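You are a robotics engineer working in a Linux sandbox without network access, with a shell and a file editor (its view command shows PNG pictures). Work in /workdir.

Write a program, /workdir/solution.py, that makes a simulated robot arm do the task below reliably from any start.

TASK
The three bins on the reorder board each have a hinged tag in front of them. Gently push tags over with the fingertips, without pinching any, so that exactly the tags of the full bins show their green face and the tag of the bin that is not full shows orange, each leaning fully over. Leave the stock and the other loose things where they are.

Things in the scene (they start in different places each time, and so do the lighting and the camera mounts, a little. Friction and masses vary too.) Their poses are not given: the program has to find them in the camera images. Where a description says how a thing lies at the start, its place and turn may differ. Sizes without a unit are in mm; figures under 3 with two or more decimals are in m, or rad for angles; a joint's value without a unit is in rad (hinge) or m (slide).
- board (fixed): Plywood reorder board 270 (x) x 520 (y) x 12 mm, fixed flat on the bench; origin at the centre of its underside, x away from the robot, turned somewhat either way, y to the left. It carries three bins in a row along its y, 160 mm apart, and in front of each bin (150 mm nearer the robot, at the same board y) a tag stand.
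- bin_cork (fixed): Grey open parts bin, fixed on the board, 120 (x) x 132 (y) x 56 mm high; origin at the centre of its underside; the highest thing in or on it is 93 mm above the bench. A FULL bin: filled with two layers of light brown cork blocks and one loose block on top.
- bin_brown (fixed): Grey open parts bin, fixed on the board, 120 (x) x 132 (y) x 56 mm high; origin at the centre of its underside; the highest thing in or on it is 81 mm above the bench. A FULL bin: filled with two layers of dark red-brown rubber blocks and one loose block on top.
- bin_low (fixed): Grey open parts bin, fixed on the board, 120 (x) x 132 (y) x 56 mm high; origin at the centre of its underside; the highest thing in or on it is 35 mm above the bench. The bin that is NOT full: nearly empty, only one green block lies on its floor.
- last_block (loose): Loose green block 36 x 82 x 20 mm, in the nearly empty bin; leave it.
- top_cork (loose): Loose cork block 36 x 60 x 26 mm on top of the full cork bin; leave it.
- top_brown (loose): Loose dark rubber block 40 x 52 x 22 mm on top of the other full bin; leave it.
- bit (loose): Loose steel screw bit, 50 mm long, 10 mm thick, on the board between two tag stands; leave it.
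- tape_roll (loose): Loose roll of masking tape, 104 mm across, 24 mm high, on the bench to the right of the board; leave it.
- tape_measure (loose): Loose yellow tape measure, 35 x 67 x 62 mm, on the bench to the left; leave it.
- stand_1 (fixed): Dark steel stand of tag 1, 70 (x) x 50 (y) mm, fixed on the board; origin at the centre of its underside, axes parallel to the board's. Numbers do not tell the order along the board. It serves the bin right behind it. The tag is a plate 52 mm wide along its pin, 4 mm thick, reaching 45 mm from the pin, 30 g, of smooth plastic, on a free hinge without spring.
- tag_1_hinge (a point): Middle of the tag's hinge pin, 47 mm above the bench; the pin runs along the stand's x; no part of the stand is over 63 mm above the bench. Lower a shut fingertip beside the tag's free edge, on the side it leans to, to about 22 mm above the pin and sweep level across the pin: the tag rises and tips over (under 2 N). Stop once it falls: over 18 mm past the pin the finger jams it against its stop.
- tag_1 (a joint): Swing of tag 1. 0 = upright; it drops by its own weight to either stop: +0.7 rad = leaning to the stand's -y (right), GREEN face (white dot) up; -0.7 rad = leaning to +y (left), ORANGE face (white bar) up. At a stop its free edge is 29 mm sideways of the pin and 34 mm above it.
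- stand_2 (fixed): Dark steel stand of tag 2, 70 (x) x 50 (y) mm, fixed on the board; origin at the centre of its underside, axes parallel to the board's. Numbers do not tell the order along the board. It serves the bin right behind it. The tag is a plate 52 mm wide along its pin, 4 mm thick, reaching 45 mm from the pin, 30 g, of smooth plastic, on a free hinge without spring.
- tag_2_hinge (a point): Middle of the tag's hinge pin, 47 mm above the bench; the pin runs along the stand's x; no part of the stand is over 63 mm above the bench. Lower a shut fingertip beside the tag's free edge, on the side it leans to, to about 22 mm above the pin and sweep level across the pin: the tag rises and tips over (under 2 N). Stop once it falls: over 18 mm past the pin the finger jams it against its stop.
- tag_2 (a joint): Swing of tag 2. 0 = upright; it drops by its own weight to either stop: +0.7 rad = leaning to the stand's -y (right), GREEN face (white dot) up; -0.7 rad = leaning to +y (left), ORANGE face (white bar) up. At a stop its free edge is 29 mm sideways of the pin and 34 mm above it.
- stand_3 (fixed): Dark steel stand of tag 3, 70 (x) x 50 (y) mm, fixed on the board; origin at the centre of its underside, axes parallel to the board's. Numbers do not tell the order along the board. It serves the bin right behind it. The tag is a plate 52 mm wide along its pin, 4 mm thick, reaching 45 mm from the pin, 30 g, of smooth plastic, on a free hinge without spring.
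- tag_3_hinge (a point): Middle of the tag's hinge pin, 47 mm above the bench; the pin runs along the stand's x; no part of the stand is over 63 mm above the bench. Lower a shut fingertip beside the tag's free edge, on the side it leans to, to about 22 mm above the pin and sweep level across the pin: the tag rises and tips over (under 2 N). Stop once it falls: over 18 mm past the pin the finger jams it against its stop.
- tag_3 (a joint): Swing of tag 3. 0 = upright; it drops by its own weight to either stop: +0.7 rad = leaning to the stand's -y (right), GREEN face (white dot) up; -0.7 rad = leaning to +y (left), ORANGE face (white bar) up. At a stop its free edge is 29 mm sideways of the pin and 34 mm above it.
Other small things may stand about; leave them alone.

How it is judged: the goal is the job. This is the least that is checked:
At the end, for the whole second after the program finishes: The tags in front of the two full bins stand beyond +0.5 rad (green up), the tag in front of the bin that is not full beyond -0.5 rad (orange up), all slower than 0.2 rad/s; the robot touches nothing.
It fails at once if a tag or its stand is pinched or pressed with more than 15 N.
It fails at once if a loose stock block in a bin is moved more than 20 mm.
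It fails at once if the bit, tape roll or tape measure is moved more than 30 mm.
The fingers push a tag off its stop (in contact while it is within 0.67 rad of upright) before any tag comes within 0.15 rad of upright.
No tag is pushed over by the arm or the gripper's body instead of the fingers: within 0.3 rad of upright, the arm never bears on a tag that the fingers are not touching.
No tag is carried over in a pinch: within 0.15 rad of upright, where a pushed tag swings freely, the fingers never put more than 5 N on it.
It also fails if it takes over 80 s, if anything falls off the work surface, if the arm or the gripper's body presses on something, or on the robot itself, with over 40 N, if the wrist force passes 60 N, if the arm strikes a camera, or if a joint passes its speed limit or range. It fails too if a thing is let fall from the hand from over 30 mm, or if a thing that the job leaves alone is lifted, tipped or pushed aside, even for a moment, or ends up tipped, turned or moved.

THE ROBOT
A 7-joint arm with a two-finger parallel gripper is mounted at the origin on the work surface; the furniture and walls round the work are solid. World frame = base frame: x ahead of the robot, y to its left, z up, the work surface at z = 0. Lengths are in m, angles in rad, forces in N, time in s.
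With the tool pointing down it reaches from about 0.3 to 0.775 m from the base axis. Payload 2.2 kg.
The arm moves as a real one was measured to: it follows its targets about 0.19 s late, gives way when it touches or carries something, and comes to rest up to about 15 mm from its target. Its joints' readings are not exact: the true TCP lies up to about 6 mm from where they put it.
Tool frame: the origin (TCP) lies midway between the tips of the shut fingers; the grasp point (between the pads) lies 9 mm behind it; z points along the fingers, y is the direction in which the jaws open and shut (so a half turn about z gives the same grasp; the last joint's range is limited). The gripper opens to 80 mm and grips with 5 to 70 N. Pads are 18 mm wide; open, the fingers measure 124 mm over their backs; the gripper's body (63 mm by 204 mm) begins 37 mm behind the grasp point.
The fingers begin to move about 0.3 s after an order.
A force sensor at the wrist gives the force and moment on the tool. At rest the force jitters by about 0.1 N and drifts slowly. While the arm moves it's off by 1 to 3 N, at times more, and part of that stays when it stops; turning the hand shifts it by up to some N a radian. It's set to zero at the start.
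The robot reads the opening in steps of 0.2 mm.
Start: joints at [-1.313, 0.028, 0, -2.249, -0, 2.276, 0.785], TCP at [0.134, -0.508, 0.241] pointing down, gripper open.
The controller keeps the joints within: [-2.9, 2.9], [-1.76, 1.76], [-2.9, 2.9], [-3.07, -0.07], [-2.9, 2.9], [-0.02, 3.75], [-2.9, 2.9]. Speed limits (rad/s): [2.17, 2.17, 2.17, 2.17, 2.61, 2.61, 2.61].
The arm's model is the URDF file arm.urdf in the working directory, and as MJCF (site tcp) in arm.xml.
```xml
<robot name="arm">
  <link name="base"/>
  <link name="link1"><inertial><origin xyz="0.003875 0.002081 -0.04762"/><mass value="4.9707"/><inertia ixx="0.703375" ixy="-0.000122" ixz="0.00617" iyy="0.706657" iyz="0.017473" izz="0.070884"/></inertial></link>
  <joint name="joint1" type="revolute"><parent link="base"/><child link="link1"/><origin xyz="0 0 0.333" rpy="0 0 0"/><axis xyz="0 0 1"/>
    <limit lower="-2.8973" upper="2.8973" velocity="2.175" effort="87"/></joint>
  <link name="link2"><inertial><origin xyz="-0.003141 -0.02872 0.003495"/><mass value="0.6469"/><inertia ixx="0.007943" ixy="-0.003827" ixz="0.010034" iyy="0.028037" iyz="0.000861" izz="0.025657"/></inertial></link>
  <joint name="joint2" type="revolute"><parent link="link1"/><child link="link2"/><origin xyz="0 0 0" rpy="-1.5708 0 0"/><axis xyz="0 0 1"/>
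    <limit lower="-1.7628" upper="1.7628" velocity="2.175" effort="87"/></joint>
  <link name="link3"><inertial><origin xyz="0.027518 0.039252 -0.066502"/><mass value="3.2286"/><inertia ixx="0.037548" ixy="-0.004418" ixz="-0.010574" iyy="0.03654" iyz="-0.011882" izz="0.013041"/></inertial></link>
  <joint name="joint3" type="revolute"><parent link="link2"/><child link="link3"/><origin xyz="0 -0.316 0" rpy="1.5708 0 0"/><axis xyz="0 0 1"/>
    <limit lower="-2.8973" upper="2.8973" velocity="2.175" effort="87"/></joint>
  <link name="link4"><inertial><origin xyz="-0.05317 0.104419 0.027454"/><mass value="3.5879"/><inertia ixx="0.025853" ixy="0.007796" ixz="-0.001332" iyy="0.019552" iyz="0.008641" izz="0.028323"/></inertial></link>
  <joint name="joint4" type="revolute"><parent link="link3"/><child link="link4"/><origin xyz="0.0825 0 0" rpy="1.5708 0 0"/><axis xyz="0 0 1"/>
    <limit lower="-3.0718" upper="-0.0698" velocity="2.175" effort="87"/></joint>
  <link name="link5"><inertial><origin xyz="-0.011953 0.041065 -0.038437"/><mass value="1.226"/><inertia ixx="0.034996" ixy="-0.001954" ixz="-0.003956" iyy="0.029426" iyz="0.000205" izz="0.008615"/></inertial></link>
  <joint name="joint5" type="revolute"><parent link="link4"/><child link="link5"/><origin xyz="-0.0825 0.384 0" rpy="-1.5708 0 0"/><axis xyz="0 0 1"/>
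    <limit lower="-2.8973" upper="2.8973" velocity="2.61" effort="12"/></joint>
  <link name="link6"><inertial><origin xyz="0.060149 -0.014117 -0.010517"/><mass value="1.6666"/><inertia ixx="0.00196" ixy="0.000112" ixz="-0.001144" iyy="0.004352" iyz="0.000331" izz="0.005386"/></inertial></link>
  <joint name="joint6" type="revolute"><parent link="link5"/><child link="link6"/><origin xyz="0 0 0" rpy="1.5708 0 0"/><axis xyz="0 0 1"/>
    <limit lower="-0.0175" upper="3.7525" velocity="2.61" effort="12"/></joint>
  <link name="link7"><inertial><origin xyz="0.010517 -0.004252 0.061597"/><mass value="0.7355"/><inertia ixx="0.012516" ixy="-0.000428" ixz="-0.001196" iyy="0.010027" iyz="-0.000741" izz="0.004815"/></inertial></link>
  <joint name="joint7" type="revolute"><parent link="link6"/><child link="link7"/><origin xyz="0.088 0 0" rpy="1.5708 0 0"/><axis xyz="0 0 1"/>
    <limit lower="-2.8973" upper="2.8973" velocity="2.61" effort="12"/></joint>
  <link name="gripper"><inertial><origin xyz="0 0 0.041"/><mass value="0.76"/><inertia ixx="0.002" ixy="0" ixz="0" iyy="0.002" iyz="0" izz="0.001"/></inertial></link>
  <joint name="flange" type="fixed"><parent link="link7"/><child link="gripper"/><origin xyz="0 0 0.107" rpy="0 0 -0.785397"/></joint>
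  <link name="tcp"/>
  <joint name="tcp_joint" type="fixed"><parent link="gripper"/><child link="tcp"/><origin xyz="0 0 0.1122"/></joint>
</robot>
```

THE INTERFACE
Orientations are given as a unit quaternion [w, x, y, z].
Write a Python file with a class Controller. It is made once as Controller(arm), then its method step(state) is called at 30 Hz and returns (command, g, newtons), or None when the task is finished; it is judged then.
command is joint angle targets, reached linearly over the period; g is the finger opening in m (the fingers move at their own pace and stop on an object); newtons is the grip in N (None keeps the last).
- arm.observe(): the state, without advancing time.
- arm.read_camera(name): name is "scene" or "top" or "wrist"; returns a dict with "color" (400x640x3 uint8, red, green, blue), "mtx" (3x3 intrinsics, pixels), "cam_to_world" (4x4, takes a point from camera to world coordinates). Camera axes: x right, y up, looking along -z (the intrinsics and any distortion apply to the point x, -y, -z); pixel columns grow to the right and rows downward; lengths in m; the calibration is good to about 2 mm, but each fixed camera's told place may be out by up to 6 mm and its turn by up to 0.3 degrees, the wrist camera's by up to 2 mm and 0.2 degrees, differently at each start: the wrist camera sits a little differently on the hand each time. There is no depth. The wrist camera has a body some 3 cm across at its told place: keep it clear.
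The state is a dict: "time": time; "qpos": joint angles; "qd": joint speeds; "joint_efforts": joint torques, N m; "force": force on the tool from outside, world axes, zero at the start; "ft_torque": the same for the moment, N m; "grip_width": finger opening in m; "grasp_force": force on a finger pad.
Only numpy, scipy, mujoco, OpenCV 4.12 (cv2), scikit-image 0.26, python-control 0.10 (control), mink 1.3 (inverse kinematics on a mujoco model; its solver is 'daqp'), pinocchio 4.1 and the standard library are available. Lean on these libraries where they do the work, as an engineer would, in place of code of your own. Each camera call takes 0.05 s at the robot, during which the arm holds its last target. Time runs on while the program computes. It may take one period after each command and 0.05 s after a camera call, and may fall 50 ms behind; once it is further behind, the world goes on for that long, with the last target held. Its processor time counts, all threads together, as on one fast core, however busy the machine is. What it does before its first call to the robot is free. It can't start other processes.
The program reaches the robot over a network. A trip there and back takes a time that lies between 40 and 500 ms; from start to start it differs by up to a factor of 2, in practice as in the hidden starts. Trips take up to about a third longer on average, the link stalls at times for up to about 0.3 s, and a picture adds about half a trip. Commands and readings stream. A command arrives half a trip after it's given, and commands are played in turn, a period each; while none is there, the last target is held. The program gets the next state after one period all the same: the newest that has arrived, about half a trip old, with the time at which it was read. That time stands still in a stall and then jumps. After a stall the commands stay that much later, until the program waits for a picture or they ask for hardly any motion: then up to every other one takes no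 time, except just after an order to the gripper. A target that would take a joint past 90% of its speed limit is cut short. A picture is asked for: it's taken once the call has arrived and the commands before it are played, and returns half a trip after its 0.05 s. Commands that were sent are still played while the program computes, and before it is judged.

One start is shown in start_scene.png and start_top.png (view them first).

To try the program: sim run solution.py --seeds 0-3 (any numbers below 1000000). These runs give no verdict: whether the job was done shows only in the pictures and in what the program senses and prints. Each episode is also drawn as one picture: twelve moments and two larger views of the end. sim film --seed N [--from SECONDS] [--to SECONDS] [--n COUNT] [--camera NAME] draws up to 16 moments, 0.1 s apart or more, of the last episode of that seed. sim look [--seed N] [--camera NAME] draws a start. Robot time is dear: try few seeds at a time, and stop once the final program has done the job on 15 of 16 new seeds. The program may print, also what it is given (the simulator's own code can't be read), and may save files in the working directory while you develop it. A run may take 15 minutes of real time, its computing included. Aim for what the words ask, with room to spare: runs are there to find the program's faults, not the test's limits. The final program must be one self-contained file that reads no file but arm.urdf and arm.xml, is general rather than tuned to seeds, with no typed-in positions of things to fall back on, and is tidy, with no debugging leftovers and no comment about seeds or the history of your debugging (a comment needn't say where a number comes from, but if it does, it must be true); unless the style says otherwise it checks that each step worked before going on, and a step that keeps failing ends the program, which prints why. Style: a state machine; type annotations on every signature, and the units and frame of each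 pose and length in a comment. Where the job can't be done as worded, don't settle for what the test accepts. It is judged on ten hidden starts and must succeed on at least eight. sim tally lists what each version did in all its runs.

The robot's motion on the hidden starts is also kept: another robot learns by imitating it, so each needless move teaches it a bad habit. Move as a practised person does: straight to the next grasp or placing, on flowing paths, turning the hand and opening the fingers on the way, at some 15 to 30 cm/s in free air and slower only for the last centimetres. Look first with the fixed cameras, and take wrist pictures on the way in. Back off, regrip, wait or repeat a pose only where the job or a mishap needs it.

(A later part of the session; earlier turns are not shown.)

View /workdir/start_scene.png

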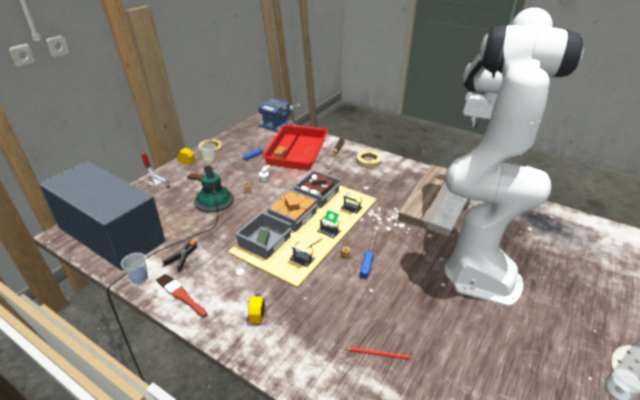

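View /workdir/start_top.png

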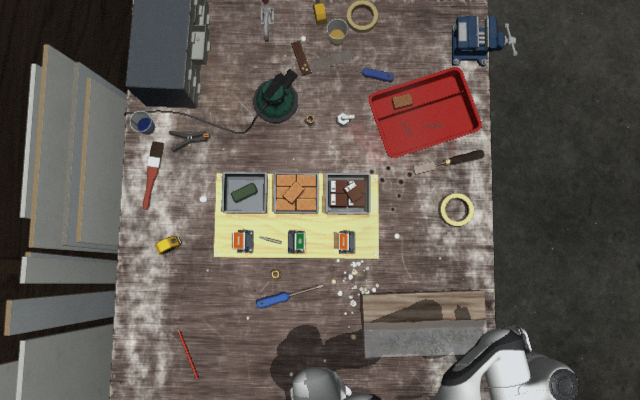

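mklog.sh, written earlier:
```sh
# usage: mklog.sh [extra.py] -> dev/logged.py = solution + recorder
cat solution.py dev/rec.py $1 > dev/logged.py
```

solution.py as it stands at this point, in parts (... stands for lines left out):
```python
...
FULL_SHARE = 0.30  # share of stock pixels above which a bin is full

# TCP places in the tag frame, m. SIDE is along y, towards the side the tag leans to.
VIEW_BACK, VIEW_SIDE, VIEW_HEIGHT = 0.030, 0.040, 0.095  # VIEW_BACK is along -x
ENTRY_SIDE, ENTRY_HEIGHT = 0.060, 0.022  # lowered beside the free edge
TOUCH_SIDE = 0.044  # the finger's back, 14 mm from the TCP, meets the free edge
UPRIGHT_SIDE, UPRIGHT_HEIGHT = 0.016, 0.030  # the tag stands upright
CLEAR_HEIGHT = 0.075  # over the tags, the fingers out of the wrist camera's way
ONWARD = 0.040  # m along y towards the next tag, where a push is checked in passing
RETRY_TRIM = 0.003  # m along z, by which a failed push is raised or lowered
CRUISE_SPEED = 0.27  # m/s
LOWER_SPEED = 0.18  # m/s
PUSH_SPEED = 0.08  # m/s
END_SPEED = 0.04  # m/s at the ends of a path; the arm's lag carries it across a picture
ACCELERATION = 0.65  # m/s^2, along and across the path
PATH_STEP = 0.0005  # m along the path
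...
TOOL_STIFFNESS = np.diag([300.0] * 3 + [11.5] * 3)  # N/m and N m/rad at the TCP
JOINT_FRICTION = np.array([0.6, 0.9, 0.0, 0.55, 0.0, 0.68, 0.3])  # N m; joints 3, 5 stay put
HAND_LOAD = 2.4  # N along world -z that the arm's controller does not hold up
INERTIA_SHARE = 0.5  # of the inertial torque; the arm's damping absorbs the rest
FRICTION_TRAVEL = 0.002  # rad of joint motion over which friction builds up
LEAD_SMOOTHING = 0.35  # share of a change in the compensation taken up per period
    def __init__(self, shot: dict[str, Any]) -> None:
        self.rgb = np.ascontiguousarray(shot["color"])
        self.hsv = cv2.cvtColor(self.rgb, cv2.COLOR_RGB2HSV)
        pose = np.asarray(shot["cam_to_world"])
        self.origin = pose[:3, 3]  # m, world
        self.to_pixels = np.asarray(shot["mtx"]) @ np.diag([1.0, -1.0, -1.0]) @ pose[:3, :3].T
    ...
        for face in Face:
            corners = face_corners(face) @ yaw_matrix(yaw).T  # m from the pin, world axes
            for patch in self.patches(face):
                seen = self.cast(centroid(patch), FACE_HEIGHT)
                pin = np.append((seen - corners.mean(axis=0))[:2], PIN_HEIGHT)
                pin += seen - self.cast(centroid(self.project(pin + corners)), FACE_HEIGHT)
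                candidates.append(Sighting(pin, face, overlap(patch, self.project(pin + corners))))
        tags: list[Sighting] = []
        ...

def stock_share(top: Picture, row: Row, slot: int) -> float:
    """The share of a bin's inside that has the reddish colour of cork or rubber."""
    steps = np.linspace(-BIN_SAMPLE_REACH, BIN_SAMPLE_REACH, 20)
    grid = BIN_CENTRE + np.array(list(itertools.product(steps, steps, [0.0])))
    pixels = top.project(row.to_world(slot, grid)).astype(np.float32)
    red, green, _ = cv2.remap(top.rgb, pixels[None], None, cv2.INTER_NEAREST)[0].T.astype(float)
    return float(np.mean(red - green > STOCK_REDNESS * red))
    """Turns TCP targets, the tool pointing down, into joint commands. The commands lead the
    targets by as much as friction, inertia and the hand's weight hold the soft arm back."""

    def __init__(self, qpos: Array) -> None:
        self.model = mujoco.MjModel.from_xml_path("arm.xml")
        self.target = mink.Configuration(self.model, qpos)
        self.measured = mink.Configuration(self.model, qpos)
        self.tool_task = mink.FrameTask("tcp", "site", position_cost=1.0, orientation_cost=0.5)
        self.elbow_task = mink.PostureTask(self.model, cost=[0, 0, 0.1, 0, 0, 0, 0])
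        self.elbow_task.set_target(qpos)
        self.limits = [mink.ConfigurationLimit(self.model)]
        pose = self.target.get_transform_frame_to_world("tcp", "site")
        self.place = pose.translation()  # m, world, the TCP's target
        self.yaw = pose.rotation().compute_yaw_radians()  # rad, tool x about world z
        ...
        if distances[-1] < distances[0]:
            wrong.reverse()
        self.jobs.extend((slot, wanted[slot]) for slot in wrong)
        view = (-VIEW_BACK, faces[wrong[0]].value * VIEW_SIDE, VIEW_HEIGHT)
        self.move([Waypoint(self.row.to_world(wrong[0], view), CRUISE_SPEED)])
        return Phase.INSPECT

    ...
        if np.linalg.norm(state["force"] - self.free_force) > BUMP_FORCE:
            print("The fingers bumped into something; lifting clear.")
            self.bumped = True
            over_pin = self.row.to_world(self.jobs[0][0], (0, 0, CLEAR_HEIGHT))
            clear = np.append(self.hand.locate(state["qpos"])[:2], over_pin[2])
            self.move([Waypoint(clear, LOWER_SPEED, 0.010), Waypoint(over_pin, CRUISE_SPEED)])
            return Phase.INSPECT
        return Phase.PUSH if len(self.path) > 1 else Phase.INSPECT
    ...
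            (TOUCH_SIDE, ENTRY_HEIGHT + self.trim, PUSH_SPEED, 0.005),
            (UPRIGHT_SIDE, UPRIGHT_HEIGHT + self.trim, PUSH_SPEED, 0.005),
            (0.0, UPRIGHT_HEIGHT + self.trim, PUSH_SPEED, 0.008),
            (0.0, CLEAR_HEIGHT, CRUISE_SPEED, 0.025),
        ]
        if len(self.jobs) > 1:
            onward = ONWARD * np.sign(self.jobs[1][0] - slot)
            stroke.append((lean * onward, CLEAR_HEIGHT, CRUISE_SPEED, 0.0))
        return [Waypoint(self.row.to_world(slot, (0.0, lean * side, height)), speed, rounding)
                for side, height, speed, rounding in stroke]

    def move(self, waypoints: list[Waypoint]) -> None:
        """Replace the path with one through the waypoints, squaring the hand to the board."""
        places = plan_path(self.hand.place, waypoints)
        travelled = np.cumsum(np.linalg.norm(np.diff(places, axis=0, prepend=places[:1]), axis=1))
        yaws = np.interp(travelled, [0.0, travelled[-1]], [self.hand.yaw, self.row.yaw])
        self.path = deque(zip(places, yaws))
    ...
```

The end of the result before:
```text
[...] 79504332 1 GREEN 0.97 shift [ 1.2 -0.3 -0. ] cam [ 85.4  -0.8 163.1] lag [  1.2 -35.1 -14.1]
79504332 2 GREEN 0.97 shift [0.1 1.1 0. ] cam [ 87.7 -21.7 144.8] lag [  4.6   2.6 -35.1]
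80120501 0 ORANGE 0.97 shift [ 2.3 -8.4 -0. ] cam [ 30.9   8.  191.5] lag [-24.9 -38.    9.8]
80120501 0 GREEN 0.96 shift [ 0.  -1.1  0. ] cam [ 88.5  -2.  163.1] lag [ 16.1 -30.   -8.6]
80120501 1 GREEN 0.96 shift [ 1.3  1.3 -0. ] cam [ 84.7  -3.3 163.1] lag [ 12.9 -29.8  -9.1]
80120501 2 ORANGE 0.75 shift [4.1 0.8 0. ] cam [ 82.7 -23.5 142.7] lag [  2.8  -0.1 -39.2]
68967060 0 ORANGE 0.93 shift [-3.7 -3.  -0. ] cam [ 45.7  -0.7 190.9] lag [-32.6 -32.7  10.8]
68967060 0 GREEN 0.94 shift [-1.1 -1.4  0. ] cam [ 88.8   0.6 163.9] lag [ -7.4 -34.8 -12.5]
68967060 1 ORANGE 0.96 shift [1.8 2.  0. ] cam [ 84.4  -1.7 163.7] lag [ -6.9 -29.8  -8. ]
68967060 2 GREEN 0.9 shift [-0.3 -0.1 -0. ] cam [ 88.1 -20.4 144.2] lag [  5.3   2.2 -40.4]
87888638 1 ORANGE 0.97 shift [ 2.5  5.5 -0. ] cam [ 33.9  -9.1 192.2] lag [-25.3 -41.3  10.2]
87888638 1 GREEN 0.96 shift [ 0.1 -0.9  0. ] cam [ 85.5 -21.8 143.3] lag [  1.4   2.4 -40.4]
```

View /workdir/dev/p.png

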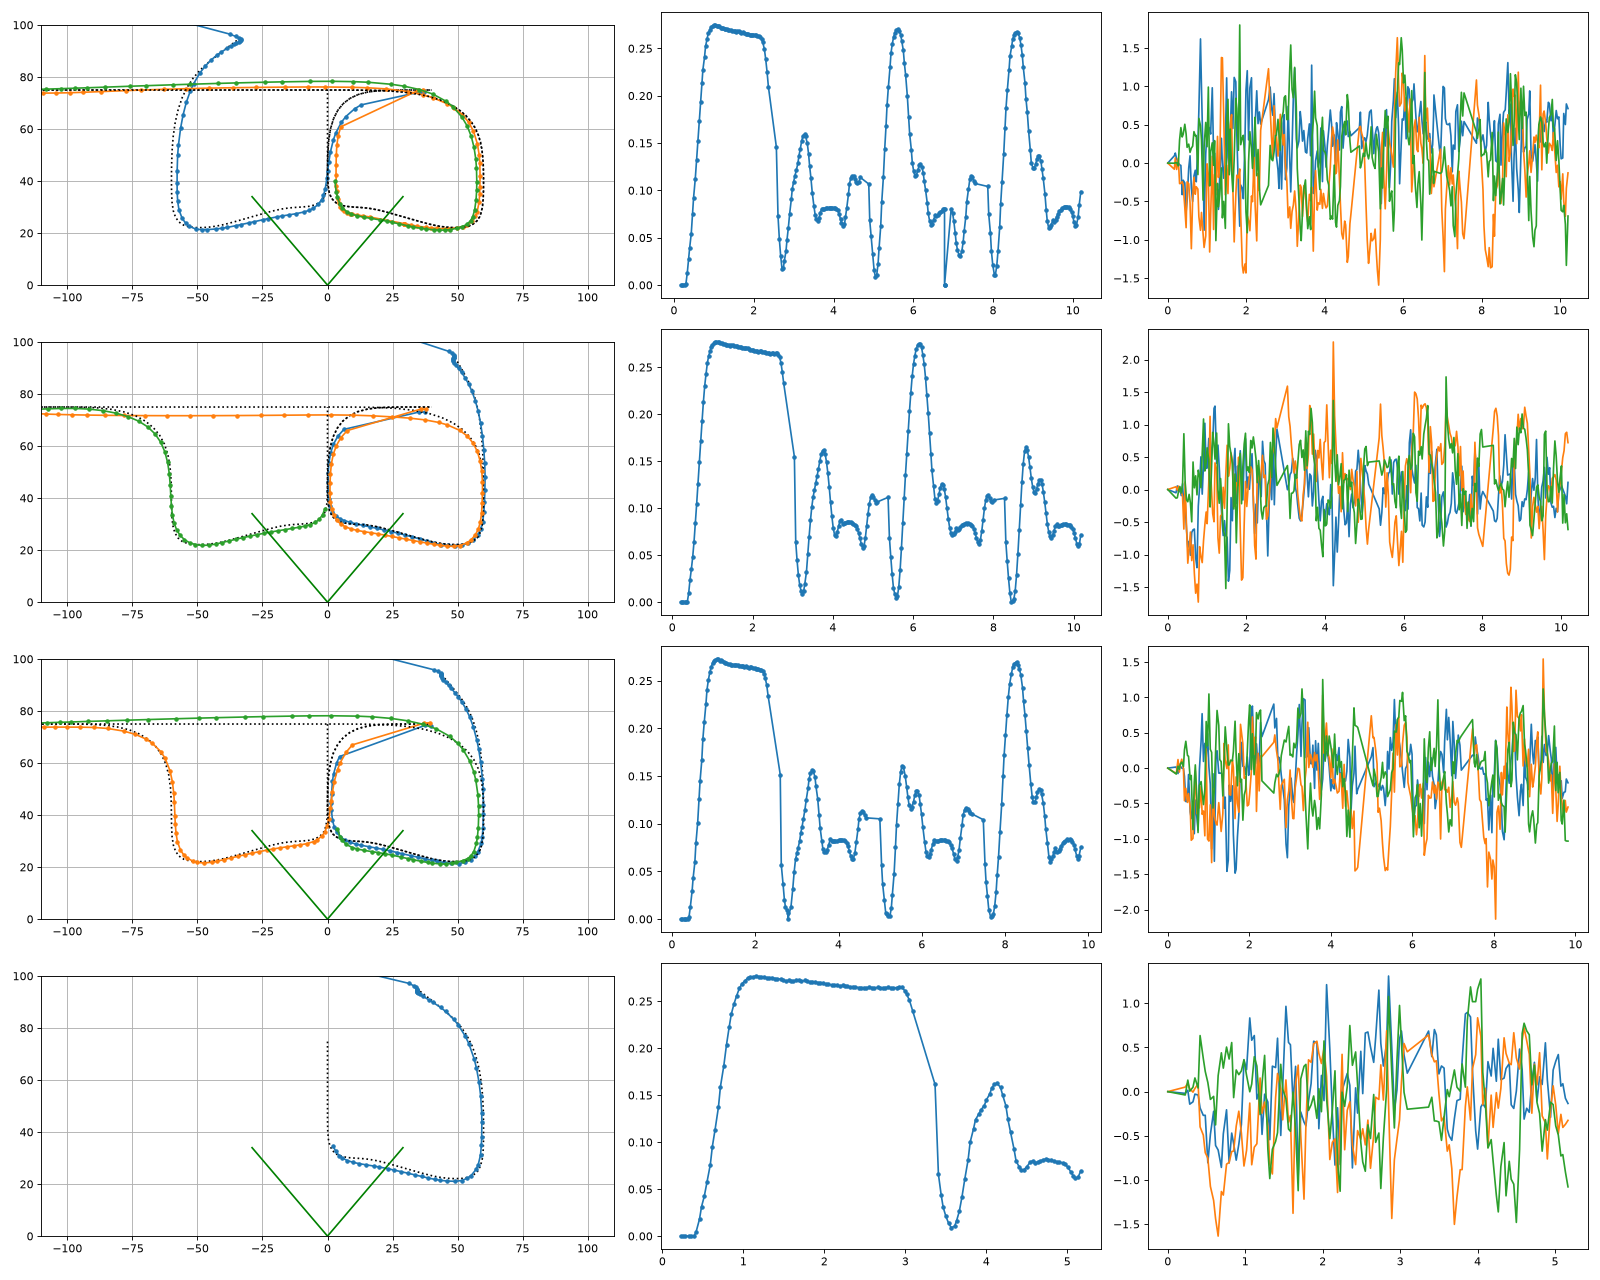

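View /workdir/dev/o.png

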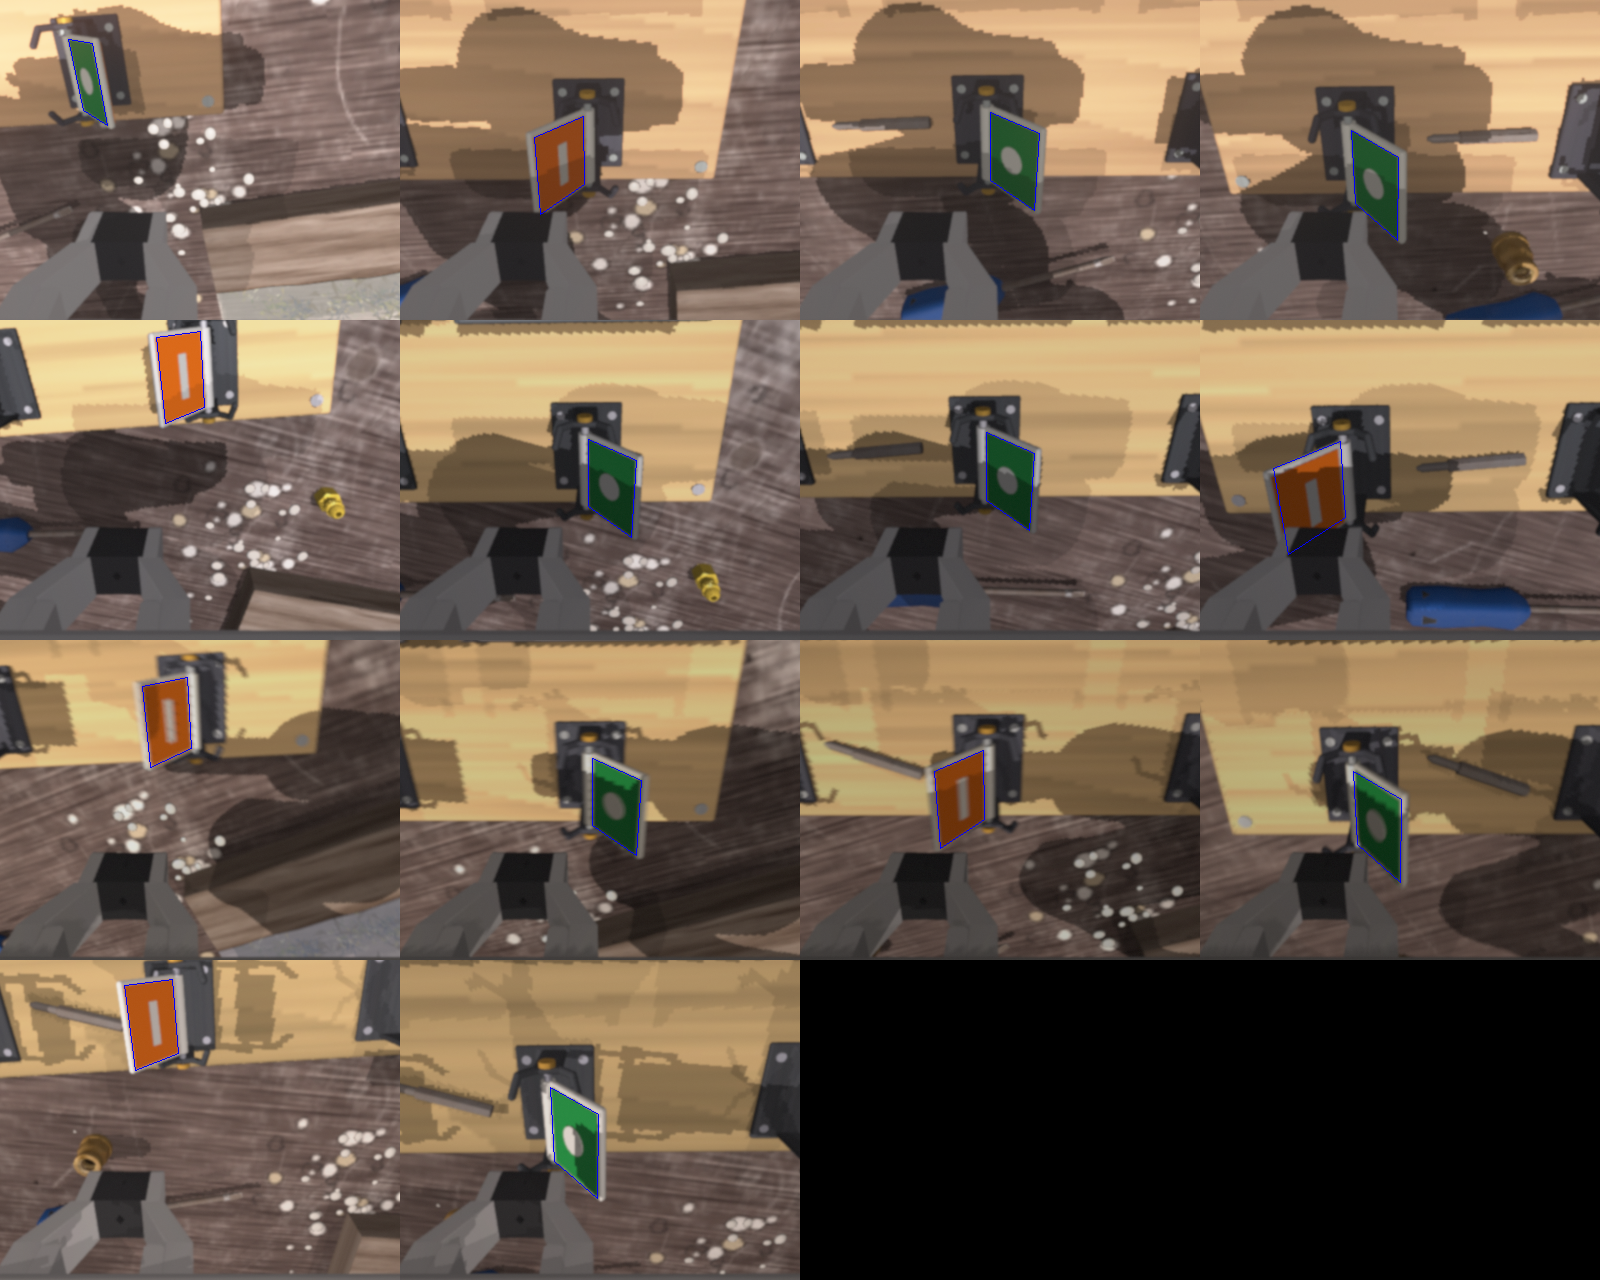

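```bash
cd /workdir; python - <<'E'
s=open('solution.py').read()
def rep(a,b):
    global s
    assert s.count(a)==1,a
    s=s.replace(a,b)
rep("0.030, 0.040, 0.095  # VIEW_BACK is along -x","0.030, 0.050, 0.095  # for a picture; BACK is along -x")
rep("CLEAR_HEIGHT = 0.075  # over the tags, the fingers out of the wrist camera's way","CLEAR_HEIGHT = 0.075  # for passing over the tags")
rep("""            (0.0, CLEAR_HEIGHT, CRUISE_SPEED, 0.025),
        ]
        if len(self.jobs) > 1:
            onward = ONWARD * np.sign(self.jobs[1][0] - slot)
            stroke.append((lean * onward, CLEAR_HEIGHT, CRUISE_SPEED, 0.0))
""","""        ]
        if len(self.jobs) > 1:
            onward = ONWARD * np.sign(self.jobs[1][0] - slot)  # m along tag y
            stroke.append((0.0, CLEAR_HEIGHT, CRUISE_SPEED, 0.025))
            stroke.append((lean * onward, CLEAR_HEIGHT, CRUISE_SPEED, 0.0))
        else:
            stroke.append((0.0, VIEW_HEIGHT, CRUISE_SPEED, 0.0))
""")
rep("m/s at the ends of a path; the arm's lag carries it across a picture","m/s at the ends of a path, to keep the pause for a picture short")
rep("# of the inertial torque; the arm's damping absorbs the rest","# share of the inertial torque that is made up for")
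rep("""            over_pin = self.row.to_world(self.jobs[0][0], (0, 0, CLEAR_HEIGHT))
            clear = np.append(self.hand.locate(state["qpos"])[:2], over_pin[2])
""","""            over_pin = self.row.to_world(self.jobs[0][0], (0.0, 0.0, VIEW_HEIGHT))  # m, world
            clear = np.append(self.hand.locate(state["qpos"])[:2], over_pin[2])  # m, world
""")
rep("VIEW_SIDE, VIEW_HEIGHT)\n","VIEW_SIDE, VIEW_HEIGHT)  # m, tag frame\n")
rep("seen = self.cast(centroid(patch), FACE_HEIGHT)\n","seen = self.cast(centroid(patch), FACE_HEIGHT)  # m, world\n")
rep("[:2], PIN_HEIGHT)\n","[:2], PIN_HEIGHT)  # m, world\n")
rep("""    steps = np.linspace(-BIN_SAMPLE_REACH, BIN_SAMPLE_REACH, 20)
    grid = BIN_CENTRE + np.array(list(itertools.product(steps, steps, [0.0])))
""","""    steps = np.linspace(-BIN_SAMPLE_REACH, BIN_SAMPLE_REACH, 20)
    grid = BIN_CENTRE + np.array(list(itertools.product(steps, steps, [0.0])))  # m, tag frame
""")
rep('''pose = np.asarray(shot["cam_to_world"])''','''pose = np.asarray(shot["cam_to_world"])  # m, camera in world''')
rep('''pose = self.target.get_transform_frame_to_world("tcp", "site")''','''pose = self.target.get_transform_frame_to_world("tcp", "site")  # m, TCP in world''')
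rep('''    def __init__(self, qpos: Array) -> None:
''','''    def __init__(self, qpos: Array) -> None:
        """Start from the joint angles qpos (rad)."""
''')
rep('''        places = plan_path(self.hand.place, waypoints)
''','''        places = plan_path(self.hand.place, waypoints)  # m, world
''')
open('solution.py','w').write(s)
E
cat > dev/inject.py <<'E'


_Rec=Controller
class Controller(_Rec):
    """First push passes over the tag; the second tag's first push gets a false 12 N reading."""
    def __init__(s,arm):
        super().__init__(arm);s.n=0;s.fired=False
    def push_waypoints(s):
        s.n+=1;t=s.trim
        if s.n==1: s.trim=.022
        w=super().push_waypoints();s.trim=t;return w
    def step(s,st):
        if s.n==3 and not s.fired and s.hand.locate(st['qpos'])[2]<.085:
            s.fired=True;st=dict(st,force=st['force']+[0,0,12])
        return super().step(st)
E
sh dev/mklog.sh dev/inject.py; cp dev/logged.py dev/faults.py; sim run dev/faults.py --seeds 35
cat > dev/giveup.py <<'E'
exec(open('dev/off.py').read().split("f,a=plt")[0])
for name,fn in (('never flips',lambda w,row,slot:(row,Face(-c.jobs[0][1].value))),('never seen',lambda w,row,slot:None)):
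    print('--',name);sim=Sim();c=Controller(sim);S.sight_tag=fn
    while (r:=c.step(sim.observe())): sim.play(r[0])
print('-- blank');sim=Sim();sh=sim.read_camera('top');sh['color']=sh['color']*0;sim.read_camera=lambda n:sh;c=Controller(sim)
while (r:=c.step(sim.observe())): sim.play(r[0])
E
python dev/giveup.py; awk 'length>100' solution.py; cat solution.py
```

```text
seed 35: ran (16.22 s)
  peaks (forces smoothed over 0.04 s; joint_speed as a share of its limit): {'wrist_N': 1.39, 'joint_speed': 0.29}
  printed:
    From right to left the tags show GREEN ORANGE ORANGE and should show ORANGE GREEN GREEN
    The tag in slot 0 still shows GREEN; pushing again.
    The tag in slot 0 now shows ORANGE.
    The fingers bumped into something; lifting clear.
    The tag in slot 1 still shows ORANGE; pushing again.
    The tag in slot 1 now shows GREEN.
    The tag in slot 2 now shows GREEN.
    Done: every tag shows the right face.
    /workdir/data/run_75091653.pkl
seed 35 drawn, picture: /workdir/pics/film_16_35.png
1 run
-- never flips
From right to left the tags show ORANGE GREEN ORANGE and should show GREEN ORANGE GREEN
The tag in slot 0 still shows ORANGE; pushing again.
The tag in slot 0 still shows ORANGE; pushing again.
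Giving up: the tag in slot 0 still shows ORANGE after 3 pushes.
-- never seen
From right to left the tags show ORANGE GREEN ORANGE and should show GREEN ORANGE GREEN
Checking again: the tag in slot 0 is not seen lying on a stop.
Checking again: the tag in slot 0 is not seen lying on a stop.
Checking again: the tag in slot 0 is not seen lying on a stop.
Giving up: the tag in slot 0 is not seen lying on a stop.
-- blank
Checking again: the top camera shows no row of three tags.
Checking again: the top camera shows no row of three tags.
Checking again: the top camera shows no row of three tags.
Giving up: the top camera shows no row of three tags.
"""Set the reorder tags: green in front of the full bins, orange in front of the low one.

The top camera finds the tags and tells which bin is low. A wrist picture on the way in
places the row of tags as the hand sees it. Each wrong tag is pushed over with the back of
the shut fingers, and a wrist picture checks it before the hand goes on.

Lengths are in m, angles in rad, forces in N and times in s. Frames:
  world  the robot's base: x ahead, y left, z up, the bench at z = 0
  tag    origin in the middle of a tag's pin, axes parallel to the board's
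         (x along the pin towards the bin, y left, z up)
"""
from __future__ import annotations

import itertools
from collections import deque
from dataclasses import dataclass, replace
from enum import Enum, auto
from typing import Any, Callable

import cv2
import mink
import mujoco
import numpy as np
from numpy.typing import NDArray
from scipy.ndimage import convolve1d

Array = NDArray[np.float64]
State = dict[str, Any]

PERIOD = 1 / 30  # s

# The board.
TAG_PITCH = 0.160  # m between tags, along tag y
PIN_HEIGHT = 0.047  # m, world z
STOP_ANGLE = 0.7  # rad from upright
FACE_HALF_WIDTH = 0.0235  # m, coloured face, along the pin
FACE_SPAN = (0.005, 0.042)  # m, coloured face, from the pin towards the free edge
FACE_OFFSET = 0.0022  # m from the plate's mid-plane to its face
FACE_HEIGHT = 0.066  # m, world z of the middle of a leaning tag's face
BIN_CENTRE = np.array([0.150, 0.0, 0.010])  # m, tag frame, about the level of the stock
BIN_SAMPLE_REACH = 0.038  # m each way from BIN_CENTRE, along tag x and y

# Limits on what is accepted from a picture.
ROW_TOLERANCE = 0.010  # m, horizontal, of a pin from its place in an even row
SEARCH_RADIUS = 0.030  # m, horizontal, of a pin from where it was expected
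TOP_OVERLAP = 0.40  # intersection over union of the seen and the modelled face
WRIST_OVERLAP = 0.70
STOCK_REDNESS = 0.18  # (red - green) / red above which a pixel is cork or rubber
FULL_SHARE = 0.30  # share of stock pixels above which a bin is full

# TCP places in the tag frame, m. SIDE is along y, towards the side the tag leans to.
VIEW_BACK, VIEW_SIDE, VIEW_HEIGHT = 0.030, 0.050, 0.095  # for a picture; BACK is along -x
ENTRY_SIDE, ENTRY_HEIGHT = 0.060, 0.022  # lowered beside the free edge
TOUCH_SIDE = 0.044  # the finger's back, 14 mm from the TCP, meets the free edge
UPRIGHT_SIDE, UPRIGHT_HEIGHT = 0.016, 0.030  # the tag stands upright
CLEAR_HEIGHT = 0.075  # for passing over the tags
ONWARD = 0.040  # m along y towards the next tag, where a push is checked in passing
RETRY_TRIM = 0.003  # m along z, by which a failed push is raised or lowered

CRUISE_SPEED = 0.27  # m/s
LOWER_SPEED = 0.18  # m/s
PUSH_SPEED = 0.08  # m/s
END_SPEED = 0.04  # m/s at the ends of a path, to keep the pause for a picture short
ACCELERATION = 0.65  # m/s^2, along and across the path
PATH_STEP = 0.0005  # m along the path

GRIP_FORCE = 10.0  # N
SHUT_WIDTH = 0.003  # m between the pads, below which the fingers count as shut
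ARRIVAL_TOLERANCE = 0.040  # m from the TCP to its target
BUMP_FORCE = 7.0  # N, change of the wrist force that breaks off a push
RETRY_PAUSE = 0.3  # s before a failed check is made again
MAX_CHECKS = 4
MAX_PUSHES = 3

# The arm's compliance and friction, estimated from its joint torques in free air.
JOINT_STIFFNESS = np.diag([58.0, 44.0, 48.0, 22.0, 30.0, 22.0, 12.0])  # N m/rad
TOOL_STIFFNESS = np.diag([300.0] * 3 + [11.5] * 3)  # N/m and N m/rad at the TCP
JOINT_FRICTION = np.array([0.6, 0.9, 0.0, 0.55, 0.0, 0.68, 0.3])  # N m; joints 3, 5 stay put
HAND_LOAD = 2.4  # N along world -z that the arm's controller does not hold up
INERTIA_SHARE = 0.5  # share of the inertial torque that is made up for
FRICTION_TRAVEL = 0.002  # rad of joint motion over which friction builds up
LEAD_SMOOTHING = 0.35  # share of a change in the compensation taken up per period


class Face(Enum):
    """The face a tag shows; the value is the sign of tag y on the side it leans to."""

    GREEN = -1
    ORANGE = 1


# Lower and upper bounds on OpenCV hue, saturation and value: for dull and for vivid pictures.
FACE_COLOURS = {
    Face.GREEN: [((42, 65, 20), (90, 255, 255)), ((42, 105, 20), (90, 255, 255))],
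    Face.ORANGE: [((3, 130, 30), (17, 255, 255)), ((3, 165, 30), (22, 255, 255))],
}


def yaw_matrix(yaw: float) -> Array:
    """Rotation by yaw (rad) about z."""
    return mink.SO3.from_z_radians(yaw).as_matrix()


@dataclass(frozen=True)
class Row:
    """The row of tags. Slots 0, 1 and 2 run along the board's y, from right to left."""

    centre: Array  # m, world, the middle tag's pin
    yaw: float  # rad, the board's turn about world z

    def to_world(self, slot: int, points: Array | tuple[float, float, float]) -> Array:
        """World places (m) of points given in a slot's tag frame (m)."""
        offset = np.array([0.0, (slot - 1) * TAG_PITCH, 0.0])
        return self.centre + (np.asarray(points) + offset) @ yaw_matrix(self.yaw).T

    def pin(self, slot: int) -> Array:
        """The middle of a slot's pin (m, world)."""
        return self.to_world(slot, (0.0, 0.0, 0.0))


@dataclass(frozen=True)
class Sighting:
    """A tag as seen in a picture."""

    pin: Array  # m, world
    face: Face
    fit: float  # overlap of the seen and the modelled face

    def is_near(self, pin: Array) -> bool:
        """Whether this can be the tag expected at pin (m, world)."""
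        return bool(np.linalg.norm(self.pin - pin) < SEARCH_RADIUS)


def face_corners(face: Face) -> Array:
    """Corners (m, tag frame) of the upper face of a tag that lies on its stop."""
    sin, cos = np.sin(STOP_ANGLE), np.cos(STOP_ANGLE)
    outward = np.array([0.0, face.value * sin, cos])
    lift = FACE_OFFSET * np.array([0.0, -face.value * cos, sin])
    along = np.array([FACE_HALF_WIDTH, 0.0, 0.0])
    inner, outer = (lift + reach * outward for reach in FACE_SPAN)
    return np.array([inner + along, outer + along, outer - along, inner - along])


def centroid(polygon: Array) -> Array:
    """Centre of area of a polygon, in pixels."""
    moments = cv2.moments(polygon.astype(np.float32))
    return np.array([moments["m10"], moments["m01"]]) / moments["m00"]


def overlap(first: Array, second: Array) -> float:
    """Intersection over union of two convex polygons, in pixels."""
    a, b = first.astype(np.float32), second.astype(np.float32)
    shared, _ = cv2.intersectConvexConvex(a, b)
    return shared / (cv2.contourArea(a) + cv2.contourArea(b) - shared)


class Picture:
    """A calibrated colour picture."""

    def __init__(self, shot: dict[str, Any]) -> None:
        self.rgb = np.ascontiguousarray(shot["color"])
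        self.hsv = cv2.cvtColor(self.rgb, cv2.COLOR_RGB2HSV)
        pose = np.asarray(shot["cam_to_world"])  # m, camera in world
        self.origin = pose[:3, 3]  # m, world
        self.to_pixels = np.asarray(shot["mtx"]) @ np.diag([1.0, -1.0, -1.0]) @ pose[:3, :3].T

    def project(self, points: Array) -> Array:
        """Pixels (column, row) of world points (m)."""
        rays = (points - self.origin) @ self.to_pixels.T
        return rays[:, :2] / rays[:, 2:]

    def cast(self, pixel: Array, height: float) -> Array:
        """The world point (m) seen in a pixel, given its world z (m)."""
        ray = np.linalg.solve(self.to_pixels, np.append(pixel, 1.0))
        return self.origin + ray * (height - self.origin[2]) / ray[2]

    def patches(self, face: Face) -> list[Array]:
        """Convex outlines, in pixels, of the patches that have a face's colour."""
        contours = []
        for bounds in FACE_COLOURS[face]:
            mask = cv2.inRange(self.hsv, *bounds)
            mask = cv2.morphologyEx(mask, cv2.MORPH_CLOSE, np.ones((3, 3), np.uint8))
            contours += cv2.findContours(mask, cv2.RETR_LIST, cv2.CHAIN_APPROX_SIMPLE)[0]
        hulls = (cv2.convexHull(contour) for contour in contours)
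        return [hull[:, 0].astype(float) for hull in hulls if cv2.contourArea(hull) > 20]

    def tags(self, yaw: float, least_fit: float) -> list[Sighting]:
        """The tags, turned by yaw (rad) about world z, that are seen lying on a stop."""
        candidates = []
        for face in Face:
            corners = face_corners(face) @ yaw_matrix(yaw).T  # m from the pin, world axes
            for patch in self.patches(face):
                seen = self.cast(centroid(patch), FACE_HEIGHT)  # m, world
                pin = np.append((seen - corners.mean(axis=0))[:2], PIN_HEIGHT)  # m, world
                pin += seen - self.cast(centroid(self.project(pin + corners)), FACE_HEIGHT)
                candidates.append(Sighting(pin, face, overlap(patch, self.project(pin + corners))))
        tags: list[Sighting] = []
        for tag in sorted(candidates, key=lambda tag: -tag.fit):
            if tag.fit > least_fit and not any(tag.is_near(better.pin) for better in tags):
                tags.append(tag)
        return tags


def row_through(trio: tuple[Sighting, ...]) -> tuple[Row, float]:
    """The even row through three tags, given right to left, and its worst miss (m)."""
    pins = np.array([tag.pin for tag in trio])  # m, world
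    span = pins[2] - pins[0]
    row = Row(pins.mean(axis=0), float(np.arctan2(-span[0], span[1])))
    return row, max(float(np.linalg.norm(row.pin(slot) - pins[slot])) for slot in range(3))


def find_row(top: Picture) -> tuple[Row, list[Face]] | None:
    """The row of tags in a top picture and the face in each slot. A first pass finds the
    board's turn, so that the second can fit the faces as they lie."""
    yaw = 0.0
    for tolerance in (2 * ROW_TOLERANCE, ROW_TOLERANCE):
        tags = sorted(top.tags(yaw, TOP_OVERLAP), key=lambda tag: tag.pin[1])
        if len(tags) < 3:
            return None
        trio = min(itertools.combinations(tags, 3), key=lambda trio: row_through(trio)[1])
        row, miss = row_through(trio)
        if miss > tolerance:
            return None
        yaw = row.yaw
    return row, [tag.face for tag in trio]


def stock_share(top: Picture, row: Row, slot: int) -> float:
    """The share of a bin's inside that has the reddish colour of cork or rubber."""
    steps = np.linspace(-BIN_SAMPLE_REACH, BIN_SAMPLE_REACH, 20)
    grid = BIN_CENTRE + np.array(list(itertools.product(steps, steps, [0.0])))  # m, tag frame
    pixels = top.project(row.to_world(slot, grid)).astype(np.float32)
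    red, green, _ = cv2.remap(top.rgb, pixels[None], None, cv2.INTER_NEAREST)[0].T.astype(float)
    return float(np.mean(red - green > STOCK_REDNESS * red))


def sight_tag(wrist: Picture, row: Row, slot: int) -> tuple[Row, Face] | None:
    """The row shifted onto a slot's tag in a wrist picture, and the face that tag shows.
    None unless the tag is seen lying on a stop."""
    for tag in wrist.tags(row.yaw, WRIST_OVERLAP):
        if tag.is_near(row.pin(slot)):
            return replace(row, centre=row.centre + tag.pin - row.pin(slot)), tag.face
    return None


@dataclass(frozen=True)
class Waypoint:
    """A corner of a TCP path."""

    place: Array  # m, world
    speed: float  # m/s on the leg that leads here
    rounding: float = 0.0  # m along each leg over which the corner is rounded


def round_corners(start: Array, waypoints: list[Waypoint]) -> tuple[Array, Array]:
    """Points (m, world) of the rounded path from start, and the speed limit (m/s) at each."""
    points, limits = [start], [waypoints[0].speed]
    befores = [start] + [waypoint.place for waypoint in waypoints]
    for before, corner, after in zip(befores, waypoints, waypoints[1:]):
        legs = np.array([before, after.place]) - corner.place
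        lengths = np.maximum(np.linalg.norm(legs, axis=1, keepdims=True), PATH_STEP)
        into, out_of = legs * np.minimum(corner.rounding / lengths, 0.5)
        for u in np.linspace(0.0, 1.0, 100):
            points.append(corner.place + (1 - u) ** 2 * into + u**2 * out_of)
            limits.append(corner.speed if u < 0.5 else after.speed)
    return np.array(points + [waypoints[-1].place]), np.array(limits + [waypoints[-1].speed])


def plan_path(start: Array, waypoints: list[Waypoint]) -> Array:
    """TCP places (m, world), one a period, along the rounded path from start."""
    points, limits = round_corners(start, waypoints)
    arc = np.append(0.0, np.cumsum(np.linalg.norm(np.diff(points, axis=0), axis=1)))
    if arc[-1] < 4 * PATH_STEP:
        return points[-1:]
    s, ds = np.linspace(0.0, arc[-1], int(arc[-1] / PATH_STEP), retstep=True)
    path = np.column_stack([np.interp(s, arc, axis) for axis in points.T])
    curvature = np.linalg.norm(np.gradient(np.gradient(path, ds, axis=0), ds, axis=0), axis=1)

    # The squared speed obeys the limits and the bends, and changes no faster than ACCELERATION.
    squared = np.minimum(np.interp(s, arc, limits) ** 2, ACCELERATION / (curvature + 1e-9))
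    squared[[0, -1]] = END_SPEED**2
    gain = 2 * ACCELERATION * s
    squared = np.minimum.accumulate(squared - gain) + gain
    squared = np.minimum.accumulate((squared + gain)[::-1])[::-1] - gain
    speed = np.sqrt(np.maximum(squared, 0.0))

    times = np.append(0.0, np.cumsum(2 * ds / (speed[:-1] + speed[1:])))
    ticks = np.linspace(0.0, times[-1], int(times[-1] / PERIOD) + 2)
    places = np.column_stack([np.interp(ticks, times, axis) for axis in path.T])
    padded = np.pad(places, ((2, 2), (0, 0)), mode="reflect", reflect_type="odd")
    return convolve1d(padded, np.array([1, 2, 3, 2, 1]) / 9, axis=0)[3:-2]


class Hand:
    """Turns TCP targets, the tool pointing down, into joint commands. The commands lead the
    targets by as much as friction, inertia and the hand's weight hold the soft arm back."""

    def __init__(self, qpos: Array) -> None:
        """Start from the joint angles qpos (rad)."""
        self.model = mujoco.MjModel.from_xml_path("arm.xml")
        self.target = mink.Configuration(self.model, qpos)
        self.measured = mink.Configuration(self.model, qpos)
        self.tool_task = mink.FrameTask("tcp", "site", position_cost=1.0, orientation_cost=0.5)
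        self.elbow_task = mink.PostureTask(self.model, cost=[0, 0, 0.1, 0, 0, 0, 0])
        self.elbow_task.set_target(qpos)
        self.limits = [mink.ConfigurationLimit(self.model)]
        pose = self.target.get_transform_frame_to_world("tcp", "site")  # m, TCP in world
        self.place = pose.translation()  # m, world, the TCP's target
        self.yaw = pose.rotation().compute_yaw_radians()  # rad, tool x about world z
        self.stride = np.zeros(7)  # rad, the targets' change over the last period
        self.slip = np.zeros(7)  # -1 to 1, the way each joint last moved
        self.lead = np.zeros(7)  # rad

    def locate(self, qpos: Array) -> Array:
        """The TCP (m, world) at the given joint readings (rad)."""
        self.measured.update(qpos)
        return self.measured.get_transform_frame_to_world("tcp", "site").translation()

    def command(self, place: Array, yaw: float) -> Array:
        """Joint command (rad) for the TCP at place (m, world), turned by yaw (rad) about z."""
        self.place, self.yaw = place, yaw
        down = mink.SO3.from_rpy_radians(np.pi, 0.0, yaw)
        self.tool_task.set_target(mink.SE3.from_rotation_and_translation(down, place))
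        previous = self.target.q
        for _ in range(2):
            velocity = mink.solve_ik(self.target, [self.tool_task, self.elbow_task], PERIOD,
                                     "daqp", damping=1e-6, limits=self.limits)
            self.target.integrate_inplace(velocity, PERIOD)

        jacobian = np.zeros((6, 7))  # world axes
        mujoco.mj_jacSite(self.model, self.target.data, jacobian[:3], jacobian[3:],
                          self.model.site("tcp").id)
        stride = self.target.q - previous
        inertial = np.zeros(7)  # N m
        mujoco.mj_forward(self.model, self.target.data)
        mujoco.mj_mulM(self.model, self.target.data, inertial, (stride - self.stride) / PERIOD**2)
        self.stride = stride
        self.slip = np.clip(self.slip + stride / FRICTION_TRAVEL, -1, 1)
        torque = JOINT_FRICTION * self.slip + INERTIA_SHARE * inertial + HAND_LOAD * jacobian[2]
        stiffness = JOINT_STIFFNESS + jacobian.T @ TOOL_STIFFNESS @ jacobian
        self.lead += LEAD_SMOOTHING * (np.linalg.solve(stiffness, torque) - self.lead)
        return self.target.q + self.lead


class Phase(Enum):
    SURVEY = auto()  # read the tags and the bins from above, set off for the first wrong tag
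    INSPECT = auto()  # once over a tag, look at it: push it, or go on if it is right
    PUSH = auto()  # lower, sweep and lift, watching the wrist force
    DONE = auto()
    FAILED = auto()


class Controller:
    """State machine: SURVEY, then INSPECT and PUSH in turn until every tag is right."""

    def __init__(self, arm: Any) -> None:
        cv2.setNumThreads(1)
        self.arm = arm
        self.hand = Hand(np.asarray(arm.observe()["qpos"], dtype=float))
        self.phase = Phase.SURVEY
        self.handlers: dict[Phase, Callable[[State], Phase]] = {
            Phase.SURVEY: self.survey,
            Phase.INSPECT: self.inspect,
            Phase.PUSH: self.push,
        }
        self.path: deque[tuple[Array, float]] = deque()  # TCP place (m, world) and yaw (rad)
        self.row: Row | None = None
        self.jobs: deque[tuple[int, Face]] = deque()  # slot, and the face it must show
        self.failed_checks = 0
        self.pushes = 0  # at the present tag
        self.trim = 0.0  # m along z, added to the height of a push
        self.bumped = False
        self.free_force = np.zeros(3)  # N, world, the wrist's reading before the push

    def step(self, state: State) -> tuple[Array, float, float] | None:
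        """Run the state machine until it has a motion to play, and play one period of it."""
        while self.phase in self.handlers:
            self.phase = self.handlers[self.phase](state)
            if self.path:
                return self.hand.command(*self.path.popleft()), 0.0, GRIP_FORCE
        return None

    def survey(self, state: State) -> Phase:
        """Work out which tags are wrong and head for the nearest."""
        if self.path:
            return Phase.SURVEY
        top = Picture(self.arm.read_camera("top"))
        found = find_row(top)
        if found is None:
            return self.check_again("the top camera shows no row of three tags")
        self.row, faces = found
        full = [stock_share(top, self.row, slot) > FULL_SHARE for slot in range(3)]
        if sum(full) != 2:
            return self.check_again(f"{sum(full)} bins look full instead of two")
        self.failed_checks = 0

        wanted = [Face.GREEN if is_full else Face.ORANGE for is_full in full]
        print("From right to left the tags show", *(face.name for face in faces),
              "and should show", *(face.name for face in wanted))
        wrong = [slot for slot in range(3) if faces[slot] is not wanted[slot]]
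        if not wrong:
            return self.finish()
        distances = [np.linalg.norm(self.row.pin(slot) - self.hand.place) for slot in wrong]
        if distances[-1] < distances[0]:
            wrong.reverse()
        self.jobs.extend((slot, wanted[slot]) for slot in wrong)
        view = (-VIEW_BACK, faces[wrong[0]].value * VIEW_SIDE, VIEW_HEIGHT)  # m, tag frame
        self.move([Waypoint(self.row.to_world(wrong[0], view), CRUISE_SPEED)])
        return Phase.INSPECT

    def inspect(self, state: State) -> Phase:
        """Look at the tag under the hand, to aim at it or to check the push just made."""
        if self.path:
            return Phase.INSPECT
        slot, wanted = self.jobs[0]
        wrist = Picture(self.arm.read_camera("wrist"))
        state = self.arm.observe()
        if np.linalg.norm(self.hand.locate(state["qpos"]) - self.hand.place) > ARRIVAL_TOLERANCE:
            return self.check_again("the arm does not reach its target")
        if state["grip_width"] > SHUT_WIDTH:
            return self.check_again("the fingers do not shut")
        sighting = sight_tag(wrist, self.row, slot)
        if sighting is None:
            return self.check_again(f"the tag in slot {slot} is not seen lying on a stop")
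        self.failed_checks = 0
        self.row, face = sighting

        if face is wanted:
            print(f"The tag in slot {slot} now shows {face.name}.")
            self.jobs.popleft()
            self.pushes = 0
            if not self.jobs:
                return self.finish()
        elif self.pushes == MAX_PUSHES:
            return self.fail(f"the tag in slot {slot} still shows {face.name} "
                             f"after {MAX_PUSHES} pushes")
        elif self.pushes:
            print(f"The tag in slot {slot} still shows {face.name}; pushing again.")
            self.trim += RETRY_TRIM if self.bumped else -RETRY_TRIM
        self.pushes += 1
        self.bumped = False
        self.free_force = np.array(state["force"])
        self.move(self.push_waypoints())
        return Phase.PUSH

    def push(self, state: State) -> Phase:
        """Play the push, and lift the hand clear if it bumps into something."""
        if np.linalg.norm(state["force"] - self.free_force) > BUMP_FORCE:
            print("The fingers bumped into something; lifting clear.")
            self.bumped = True
            over_pin = self.row.to_world(self.jobs[0][0], (0.0, 0.0, VIEW_HEIGHT))  # m, world
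            clear = np.append(self.hand.locate(state["qpos"])[:2], over_pin[2])  # m, world
            self.move([Waypoint(clear, LOWER_SPEED, 0.010), Waypoint(over_pin, CRUISE_SPEED)])
            return Phase.INSPECT
        return Phase.PUSH if len(self.path) > 1 else Phase.INSPECT

    def push_waypoints(self) -> list[Waypoint]:
        """Down beside the free edge, across to the pin and up. The fingertip rises with the
        edge, so it hardly rubs on the tag and ends well clear of the fallen plate."""
        slot, wanted = self.jobs[0]
        lean = -wanted.value
        stroke = [  # side and height (m, tag frame), speed (m/s), rounding (m)
            (ENTRY_SIDE, CLEAR_HEIGHT, CRUISE_SPEED, 0.040),
            (ENTRY_SIDE, ENTRY_HEIGHT + self.trim, LOWER_SPEED, 0.010),
            (TOUCH_SIDE, ENTRY_HEIGHT + self.trim, PUSH_SPEED, 0.005),
            (UPRIGHT_SIDE, UPRIGHT_HEIGHT + self.trim, PUSH_SPEED, 0.005),
            (0.0, UPRIGHT_HEIGHT + self.trim, PUSH_SPEED, 0.008),
        ]
        if len(self.jobs) > 1:
            onward = ONWARD * np.sign(self.jobs[1][0] - slot)  # m along tag y
            stroke.append((0.0, CLEAR_HEIGHT, CRUISE_SPEED, 0.025))
            stroke.append((lean * onward, CLEAR_HEIGHT, CRUISE_SPEED, 0.0))
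        else:
            stroke.append((0.0, VIEW_HEIGHT, CRUISE_SPEED, 0.0))
        return [Waypoint(self.row.to_world(slot, (0.0, lean * side, height)), speed, rounding)
                for side, height, speed, rounding in stroke]

    def move(self, waypoints: list[Waypoint]) -> None:
        """Replace the path with one through the waypoints, squaring the hand to the board."""
        places = plan_path(self.hand.place, waypoints)  # m, world
        travelled = np.cumsum(np.linalg.norm(np.diff(places, axis=0, prepend=places[:1]), axis=1))
        yaws = np.interp(travelled, [0.0, travelled[-1]], [self.hand.yaw, self.row.yaw])
        self.path = deque(zip(places, yaws))

    def check_again(self, problem: str) -> Phase:
        """Hold still and repeat the present phase, or give up if it keeps failing."""
        self.failed_checks += 1
        if self.failed_checks == MAX_CHECKS:
            return self.fail(problem)
        print(f"Checking again: {problem}.")
        self.path = deque([(self.hand.place, self.hand.yaw)] * round(RETRY_PAUSE / PERIOD))
        return self.phase

    def finish(self) -> Phase:
        print("Done: every tag shows the right face.")
        return Phase.DONE

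    def fail(self, problem: str) -> Phase:
        print(f"Giving up: {problem}.")
        return Phase.FAILED
```

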